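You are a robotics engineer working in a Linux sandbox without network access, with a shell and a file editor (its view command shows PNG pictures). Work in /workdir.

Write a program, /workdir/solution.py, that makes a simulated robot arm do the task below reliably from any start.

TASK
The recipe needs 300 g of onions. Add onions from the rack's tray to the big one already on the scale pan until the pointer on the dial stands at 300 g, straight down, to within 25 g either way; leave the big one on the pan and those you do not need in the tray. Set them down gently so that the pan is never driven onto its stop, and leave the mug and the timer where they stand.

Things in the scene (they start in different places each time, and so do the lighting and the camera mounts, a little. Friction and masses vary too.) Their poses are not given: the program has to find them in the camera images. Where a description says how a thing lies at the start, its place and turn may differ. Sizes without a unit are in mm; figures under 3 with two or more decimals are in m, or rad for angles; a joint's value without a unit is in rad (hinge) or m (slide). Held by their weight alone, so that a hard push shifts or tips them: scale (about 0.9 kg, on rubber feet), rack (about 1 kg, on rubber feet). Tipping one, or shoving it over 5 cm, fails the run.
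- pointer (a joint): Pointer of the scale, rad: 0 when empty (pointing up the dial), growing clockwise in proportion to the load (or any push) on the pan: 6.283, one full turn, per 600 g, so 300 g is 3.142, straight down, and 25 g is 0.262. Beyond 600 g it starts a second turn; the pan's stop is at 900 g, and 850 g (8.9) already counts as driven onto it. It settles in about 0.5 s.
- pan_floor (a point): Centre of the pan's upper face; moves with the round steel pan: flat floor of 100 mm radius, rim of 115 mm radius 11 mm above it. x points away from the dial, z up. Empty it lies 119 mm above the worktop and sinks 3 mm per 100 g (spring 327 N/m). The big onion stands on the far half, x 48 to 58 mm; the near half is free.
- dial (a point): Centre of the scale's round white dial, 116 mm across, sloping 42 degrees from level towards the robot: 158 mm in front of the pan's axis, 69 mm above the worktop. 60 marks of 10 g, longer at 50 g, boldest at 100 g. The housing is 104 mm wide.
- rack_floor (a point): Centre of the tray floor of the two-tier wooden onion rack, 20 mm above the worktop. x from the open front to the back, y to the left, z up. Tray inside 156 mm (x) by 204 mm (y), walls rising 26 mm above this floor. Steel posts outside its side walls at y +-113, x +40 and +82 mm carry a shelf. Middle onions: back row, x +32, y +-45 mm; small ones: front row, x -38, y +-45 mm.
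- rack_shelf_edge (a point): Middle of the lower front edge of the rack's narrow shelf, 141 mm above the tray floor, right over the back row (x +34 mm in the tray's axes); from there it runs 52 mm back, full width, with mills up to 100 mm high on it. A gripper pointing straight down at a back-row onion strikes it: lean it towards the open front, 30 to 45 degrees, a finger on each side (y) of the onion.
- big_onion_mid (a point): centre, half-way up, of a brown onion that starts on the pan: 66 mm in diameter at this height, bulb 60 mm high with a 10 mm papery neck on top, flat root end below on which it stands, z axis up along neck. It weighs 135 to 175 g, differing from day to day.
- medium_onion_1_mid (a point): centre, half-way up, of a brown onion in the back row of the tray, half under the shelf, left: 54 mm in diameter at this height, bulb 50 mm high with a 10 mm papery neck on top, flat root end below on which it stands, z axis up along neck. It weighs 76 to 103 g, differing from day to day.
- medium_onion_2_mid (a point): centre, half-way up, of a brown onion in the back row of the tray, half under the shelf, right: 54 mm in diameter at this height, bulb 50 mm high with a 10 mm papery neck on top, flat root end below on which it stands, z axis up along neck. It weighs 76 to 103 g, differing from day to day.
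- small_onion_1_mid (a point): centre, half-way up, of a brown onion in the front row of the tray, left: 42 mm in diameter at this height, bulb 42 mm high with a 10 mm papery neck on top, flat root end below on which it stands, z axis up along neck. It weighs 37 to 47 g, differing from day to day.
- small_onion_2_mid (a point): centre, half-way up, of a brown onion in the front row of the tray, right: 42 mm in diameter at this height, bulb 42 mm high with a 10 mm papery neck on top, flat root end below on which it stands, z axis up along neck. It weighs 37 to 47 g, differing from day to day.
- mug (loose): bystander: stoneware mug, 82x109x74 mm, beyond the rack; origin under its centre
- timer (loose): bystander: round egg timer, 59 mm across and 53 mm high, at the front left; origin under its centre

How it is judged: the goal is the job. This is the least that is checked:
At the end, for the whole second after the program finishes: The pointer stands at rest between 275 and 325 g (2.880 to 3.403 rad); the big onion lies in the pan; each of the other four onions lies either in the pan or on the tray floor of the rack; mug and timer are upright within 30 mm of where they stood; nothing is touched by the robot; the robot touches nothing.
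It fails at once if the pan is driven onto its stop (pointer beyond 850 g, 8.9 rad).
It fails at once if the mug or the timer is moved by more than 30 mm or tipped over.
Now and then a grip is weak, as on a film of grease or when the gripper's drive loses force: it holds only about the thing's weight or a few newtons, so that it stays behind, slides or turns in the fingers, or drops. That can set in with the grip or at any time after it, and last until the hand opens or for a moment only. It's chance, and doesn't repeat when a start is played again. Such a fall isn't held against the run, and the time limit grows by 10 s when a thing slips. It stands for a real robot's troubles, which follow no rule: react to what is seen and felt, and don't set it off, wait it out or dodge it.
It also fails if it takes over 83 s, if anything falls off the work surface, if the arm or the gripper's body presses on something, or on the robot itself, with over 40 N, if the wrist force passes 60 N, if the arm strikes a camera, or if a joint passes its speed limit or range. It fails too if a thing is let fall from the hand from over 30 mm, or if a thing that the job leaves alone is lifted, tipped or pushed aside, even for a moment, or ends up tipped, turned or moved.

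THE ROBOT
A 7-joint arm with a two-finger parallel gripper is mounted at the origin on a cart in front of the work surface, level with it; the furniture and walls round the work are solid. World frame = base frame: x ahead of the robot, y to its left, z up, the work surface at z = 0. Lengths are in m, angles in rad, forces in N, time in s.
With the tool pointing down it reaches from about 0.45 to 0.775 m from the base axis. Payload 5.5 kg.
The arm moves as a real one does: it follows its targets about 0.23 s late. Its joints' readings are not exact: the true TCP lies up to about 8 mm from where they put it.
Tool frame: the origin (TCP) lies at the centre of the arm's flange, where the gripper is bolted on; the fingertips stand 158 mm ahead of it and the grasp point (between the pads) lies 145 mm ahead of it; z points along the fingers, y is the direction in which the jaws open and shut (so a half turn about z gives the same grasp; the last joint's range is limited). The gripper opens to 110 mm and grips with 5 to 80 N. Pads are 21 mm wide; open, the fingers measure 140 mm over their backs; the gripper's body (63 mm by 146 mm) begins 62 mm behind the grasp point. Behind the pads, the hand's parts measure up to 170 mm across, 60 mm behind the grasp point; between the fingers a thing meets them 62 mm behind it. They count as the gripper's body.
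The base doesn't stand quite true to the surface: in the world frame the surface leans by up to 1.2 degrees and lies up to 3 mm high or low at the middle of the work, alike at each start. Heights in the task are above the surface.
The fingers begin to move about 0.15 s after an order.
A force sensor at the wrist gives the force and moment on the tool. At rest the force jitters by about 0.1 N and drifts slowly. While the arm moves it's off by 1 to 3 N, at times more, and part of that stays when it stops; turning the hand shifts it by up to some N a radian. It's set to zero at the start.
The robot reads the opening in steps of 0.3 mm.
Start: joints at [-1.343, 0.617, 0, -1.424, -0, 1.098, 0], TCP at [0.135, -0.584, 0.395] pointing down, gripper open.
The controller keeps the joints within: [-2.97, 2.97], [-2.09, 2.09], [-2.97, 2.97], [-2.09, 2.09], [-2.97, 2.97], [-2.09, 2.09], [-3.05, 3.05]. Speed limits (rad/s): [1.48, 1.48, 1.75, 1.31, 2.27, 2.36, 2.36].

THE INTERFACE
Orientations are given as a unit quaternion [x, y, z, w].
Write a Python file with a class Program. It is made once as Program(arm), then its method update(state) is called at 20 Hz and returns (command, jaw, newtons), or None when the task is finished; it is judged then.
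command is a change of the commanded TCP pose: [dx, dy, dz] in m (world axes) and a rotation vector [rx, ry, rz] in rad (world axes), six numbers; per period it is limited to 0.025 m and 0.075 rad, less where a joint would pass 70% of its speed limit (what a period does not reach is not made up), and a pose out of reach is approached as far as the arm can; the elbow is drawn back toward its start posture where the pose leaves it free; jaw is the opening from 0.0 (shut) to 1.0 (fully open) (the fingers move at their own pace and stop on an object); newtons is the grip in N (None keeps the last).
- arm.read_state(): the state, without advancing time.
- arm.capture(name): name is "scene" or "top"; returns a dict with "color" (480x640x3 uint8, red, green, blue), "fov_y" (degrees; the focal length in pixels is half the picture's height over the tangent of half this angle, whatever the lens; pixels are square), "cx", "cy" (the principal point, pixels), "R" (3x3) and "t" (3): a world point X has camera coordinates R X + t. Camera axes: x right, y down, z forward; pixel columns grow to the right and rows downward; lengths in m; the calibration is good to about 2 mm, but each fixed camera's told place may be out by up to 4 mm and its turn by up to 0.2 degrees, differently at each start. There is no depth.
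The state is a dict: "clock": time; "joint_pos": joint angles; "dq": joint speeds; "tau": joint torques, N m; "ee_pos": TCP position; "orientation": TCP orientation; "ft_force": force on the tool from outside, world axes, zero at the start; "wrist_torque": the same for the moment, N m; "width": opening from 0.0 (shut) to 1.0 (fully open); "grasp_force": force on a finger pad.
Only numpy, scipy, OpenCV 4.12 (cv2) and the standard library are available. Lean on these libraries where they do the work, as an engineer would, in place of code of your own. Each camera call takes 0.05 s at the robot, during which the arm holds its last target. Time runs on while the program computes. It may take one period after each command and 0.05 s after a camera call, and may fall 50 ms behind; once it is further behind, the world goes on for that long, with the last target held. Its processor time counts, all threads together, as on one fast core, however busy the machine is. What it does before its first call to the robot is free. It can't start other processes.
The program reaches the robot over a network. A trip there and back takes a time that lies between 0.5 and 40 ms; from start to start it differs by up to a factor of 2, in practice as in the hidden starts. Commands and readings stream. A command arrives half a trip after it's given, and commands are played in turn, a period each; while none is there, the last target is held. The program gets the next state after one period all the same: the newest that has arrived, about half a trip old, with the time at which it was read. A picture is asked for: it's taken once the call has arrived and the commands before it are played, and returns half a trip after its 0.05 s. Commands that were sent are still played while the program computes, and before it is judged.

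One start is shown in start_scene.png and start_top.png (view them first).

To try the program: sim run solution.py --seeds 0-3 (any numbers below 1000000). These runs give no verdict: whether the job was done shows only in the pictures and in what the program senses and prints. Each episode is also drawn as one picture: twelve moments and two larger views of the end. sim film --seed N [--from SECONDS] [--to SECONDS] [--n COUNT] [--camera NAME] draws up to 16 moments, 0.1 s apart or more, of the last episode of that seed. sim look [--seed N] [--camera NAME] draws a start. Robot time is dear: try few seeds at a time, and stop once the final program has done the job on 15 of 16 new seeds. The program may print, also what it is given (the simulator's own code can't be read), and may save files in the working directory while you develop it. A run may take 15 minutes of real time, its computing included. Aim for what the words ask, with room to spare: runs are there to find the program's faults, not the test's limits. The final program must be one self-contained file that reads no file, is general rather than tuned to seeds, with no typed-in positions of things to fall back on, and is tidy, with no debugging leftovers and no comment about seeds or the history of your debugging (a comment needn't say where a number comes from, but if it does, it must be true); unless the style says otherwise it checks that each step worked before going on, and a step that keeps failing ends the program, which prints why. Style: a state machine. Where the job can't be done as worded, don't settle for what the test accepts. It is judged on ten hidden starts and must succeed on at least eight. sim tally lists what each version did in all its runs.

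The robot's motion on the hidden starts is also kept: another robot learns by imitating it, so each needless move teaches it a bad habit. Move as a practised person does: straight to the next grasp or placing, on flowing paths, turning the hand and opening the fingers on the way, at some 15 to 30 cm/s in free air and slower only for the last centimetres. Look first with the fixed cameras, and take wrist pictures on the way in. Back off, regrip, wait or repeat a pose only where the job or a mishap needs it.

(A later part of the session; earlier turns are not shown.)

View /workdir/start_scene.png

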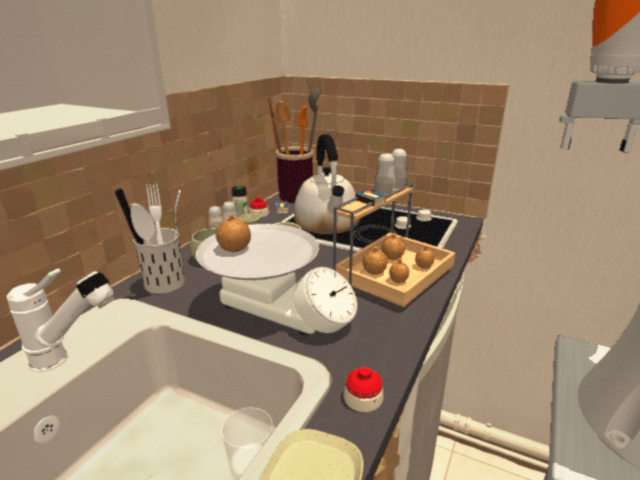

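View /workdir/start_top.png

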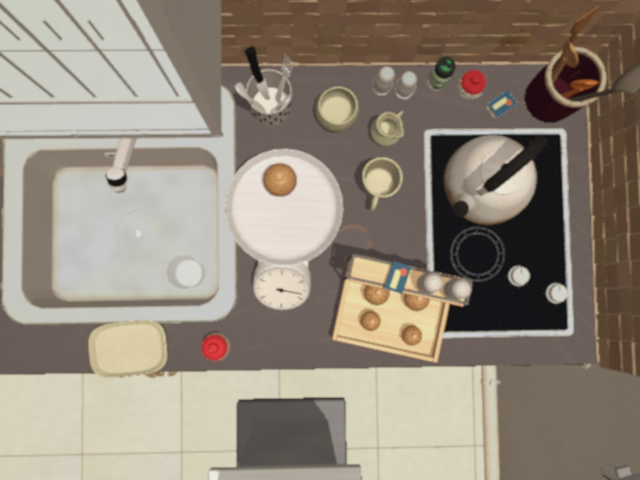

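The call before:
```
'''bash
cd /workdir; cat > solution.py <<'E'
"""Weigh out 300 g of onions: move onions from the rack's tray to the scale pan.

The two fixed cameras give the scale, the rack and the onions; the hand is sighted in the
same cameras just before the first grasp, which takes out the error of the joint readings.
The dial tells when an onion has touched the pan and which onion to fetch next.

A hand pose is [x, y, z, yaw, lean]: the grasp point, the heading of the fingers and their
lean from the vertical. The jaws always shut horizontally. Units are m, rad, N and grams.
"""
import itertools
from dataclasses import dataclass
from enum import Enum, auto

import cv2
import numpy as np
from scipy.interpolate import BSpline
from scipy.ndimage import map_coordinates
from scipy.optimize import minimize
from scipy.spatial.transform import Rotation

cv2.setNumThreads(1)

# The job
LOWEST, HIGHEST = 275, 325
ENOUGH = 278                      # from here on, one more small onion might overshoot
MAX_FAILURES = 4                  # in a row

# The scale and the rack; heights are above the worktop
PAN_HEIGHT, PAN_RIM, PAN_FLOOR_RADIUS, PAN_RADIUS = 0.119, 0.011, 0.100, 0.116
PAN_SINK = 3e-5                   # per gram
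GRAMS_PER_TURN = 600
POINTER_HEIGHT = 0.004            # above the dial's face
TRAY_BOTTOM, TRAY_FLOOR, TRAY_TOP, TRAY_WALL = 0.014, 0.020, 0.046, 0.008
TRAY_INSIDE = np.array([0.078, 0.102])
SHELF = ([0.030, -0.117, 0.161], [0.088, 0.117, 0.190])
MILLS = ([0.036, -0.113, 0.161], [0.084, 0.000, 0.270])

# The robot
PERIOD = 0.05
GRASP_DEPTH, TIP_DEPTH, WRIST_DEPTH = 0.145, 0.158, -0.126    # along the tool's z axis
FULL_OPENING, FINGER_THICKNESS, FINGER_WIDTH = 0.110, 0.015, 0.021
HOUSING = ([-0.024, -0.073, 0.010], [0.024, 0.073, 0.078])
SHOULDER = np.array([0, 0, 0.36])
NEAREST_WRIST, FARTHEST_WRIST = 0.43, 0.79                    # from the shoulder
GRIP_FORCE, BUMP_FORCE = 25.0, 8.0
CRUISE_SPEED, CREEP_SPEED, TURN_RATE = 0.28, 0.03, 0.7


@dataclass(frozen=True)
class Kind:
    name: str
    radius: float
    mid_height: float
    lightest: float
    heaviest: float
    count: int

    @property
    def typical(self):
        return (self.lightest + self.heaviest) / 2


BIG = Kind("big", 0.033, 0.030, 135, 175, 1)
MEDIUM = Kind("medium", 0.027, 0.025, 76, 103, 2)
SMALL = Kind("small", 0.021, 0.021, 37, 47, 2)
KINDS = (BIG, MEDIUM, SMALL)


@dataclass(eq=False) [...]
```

View /workdir/pics/tops.png

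View /workdir/pics/scenes.png

```text
0.81s [0.697 0.03  0.   ] -0.131 [ 0.517 -0.224 -0.003] -0.21 g 153.3 152.3 [150.658 155.921] [154.336 150.242] [-1.455 -3.155  1.143 -0.323] [-2.774 -0.5    1.784  1.044] [array([ 0.75 , -0.219]), array([ 0.9 , -0.12]), array([0.536, 0.039]), array([0.393, 0.173]), array([ 0.962, -0.414])]
     [('b', 'pan', 0.97, (53.0, 19.0)), ('m', 'tray', 0.92, (38.0, -45.0)), ('m', 'tray', 0.91, (38.0, 41.0)), ('s', 'tray', 0.91, (-42.0, 41.0)), ('s', 'tray', 0.9, (-35.0, -46.0))]
0.79s [0.658 0.012 0.   ] 0.052 [ 0.529 -0.215 -0.005] -0.365 g 138.1 133.5 [139.826 136.392] [134.839 132.251] [ 0.     2.247 -0.001 -1.941] [-2.  0.  0.  0.] [array([ 0.894, -0.115]), array([ 0.715, -0.211]), array([0.396, 0.152]), array([ 0.958, -0.408])]
     [('b', 'pan', 0.97, (54.0, -18.0)), ('s', 'tray', 0.93, (-31.0, -44.0)), ('s', 'tray', 0.92, (-33.0, 42.0)), ('m', 'tray', 0.91, (33.0, 46.0)), ('m', 'tray', 0.91, (29.0, -47.0))]
0.78s [0.677 0.03  0.   ] -0.113 [ 0.556 -0.199 -0.002] -0.547 g 154.4 152.6 [152.016 156.778] [154.721 150.575] [-2.242 -2.889  0.608 -0.247] [-2.555  0.999  1.175  0.002] [array([ 0.901, -0.118]), array([ 0.738, -0.235]), array([ 0.757, -0.378]), array([0.416, 0.187]), array([ 0.965, -0.414])]
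     [('b', 'pan', 0.96, (51.0, 8.0)), ('s', 'tray', 0.92, (-38.0, -42.0)), ('m', 'tray', 0.92, (34.0, 47.0)), ('s', 'tray', 0.92, (-39.0, 46.0)), ('m', 'tray', 0.91, (40.0, -44.0))]
0.74s [ 0.662 -0.016  0.   ] -0.026 [ 0.489 -0.23  -0.003] -0.491 g 146.5 143.8 [145.993 147.056] [147.064 140.506] [-2.243 -2.72   0.638 -0.623] [-3.513 -1.514  1.287  1.066] [array([ 0.898, -0.123]), array([ 0.696, -0.206]), array([ 0.5  , -0.024]), array([0.411, 0.189]), array([ 0.961, -0.418])]
     [('b', 'pan', 0.96, (55.0, -14.0)), ('m', 'tray', 0.95, (34.0, 46.0)), ('s', 'tray', 0.94, (-32.0, -44.0)), ('m', 'tray', 0.94, (31.0, -44.0)), ('s', 'tray', 0.93, (-42.0, 49.0))]
0.71s [0.706 0.035 0.   ] -0.113 [ 0.555 -0.194 -0.002] -0.487 g 153.1 152.0 [150.525 155.754] [153.525 150.509] [-0.746 -1.914  0.602 -0.172] [-0.823 -0.     0.474  0.   ] [array([ 0.891, -0.119]), array([ 0.725, -0.242]), array([ 0.781, -0.419]), array([0.412, 0.16 ]), array([ 0.953, -0.412])]
     [('m', 'tray', 0.95, (40.0, -41.0)), ('m', 'tray', 0.92, (30.0, 47.0))]
0.76s [0.702 0.039 0.   ] -0.079 [ 0.5   -0.196 -0.001] -0.55 g 167.3 165.7 [164.568 169.999] [168.368 163.095] [-0.5   -3.272  0.     0.562] [-1.004 -0.515  1.232  1.039] [array([ 0.895, -0.12 ]), array([ 0.735, -0.222]), array([ 0.782, -0.411]), array([0.403, 0.121]), array([ 0.958, -0.414])]
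     [('b', 'pan', 0.97, (48.0, 21.0)), ('m', 'tray', 0.96, (33.0, 49.0)), ('s', 'tray', 0.53, (42.0, -27.0))]
0.83s [ 0.667 -0.003  0.   ] 0.035 [ 0.477 -0.211 -0.004] -0.348 g 147.1 147.4 [145.718 148.558] [150.878 143.956] [-1.617 -1.967  0.922 -2.189] [-2.486 -0.532  1.128  1.04 ] [array([ 0.899, -0.121]), array([ 0.731, -0.184]), array([ 0.79 , -0.419]), array([0.4  , 0.151]), array([ 0.964, -0.416])]
     []
Traceback (most recent call last):
  File "/workdir/t7.py", line 22, in <module>
    L.append(draw(v,np.vstack([v.project(o.centre)+circle(v.size(o.kind.radius,o.centre),0,24)[0][:,:2] for o in on]),box,2))
                    ~~~~~~~~~^^^^^^^^^^^^^^^^^^^^^^^^^^^^^^^^^^^^^^^^^^^^^^^^^^^^^^^^^^^^^^^^^^^^^^^^^^^^^^^^^^^^^^^^
ValueError: need at least one array to concatenate
```

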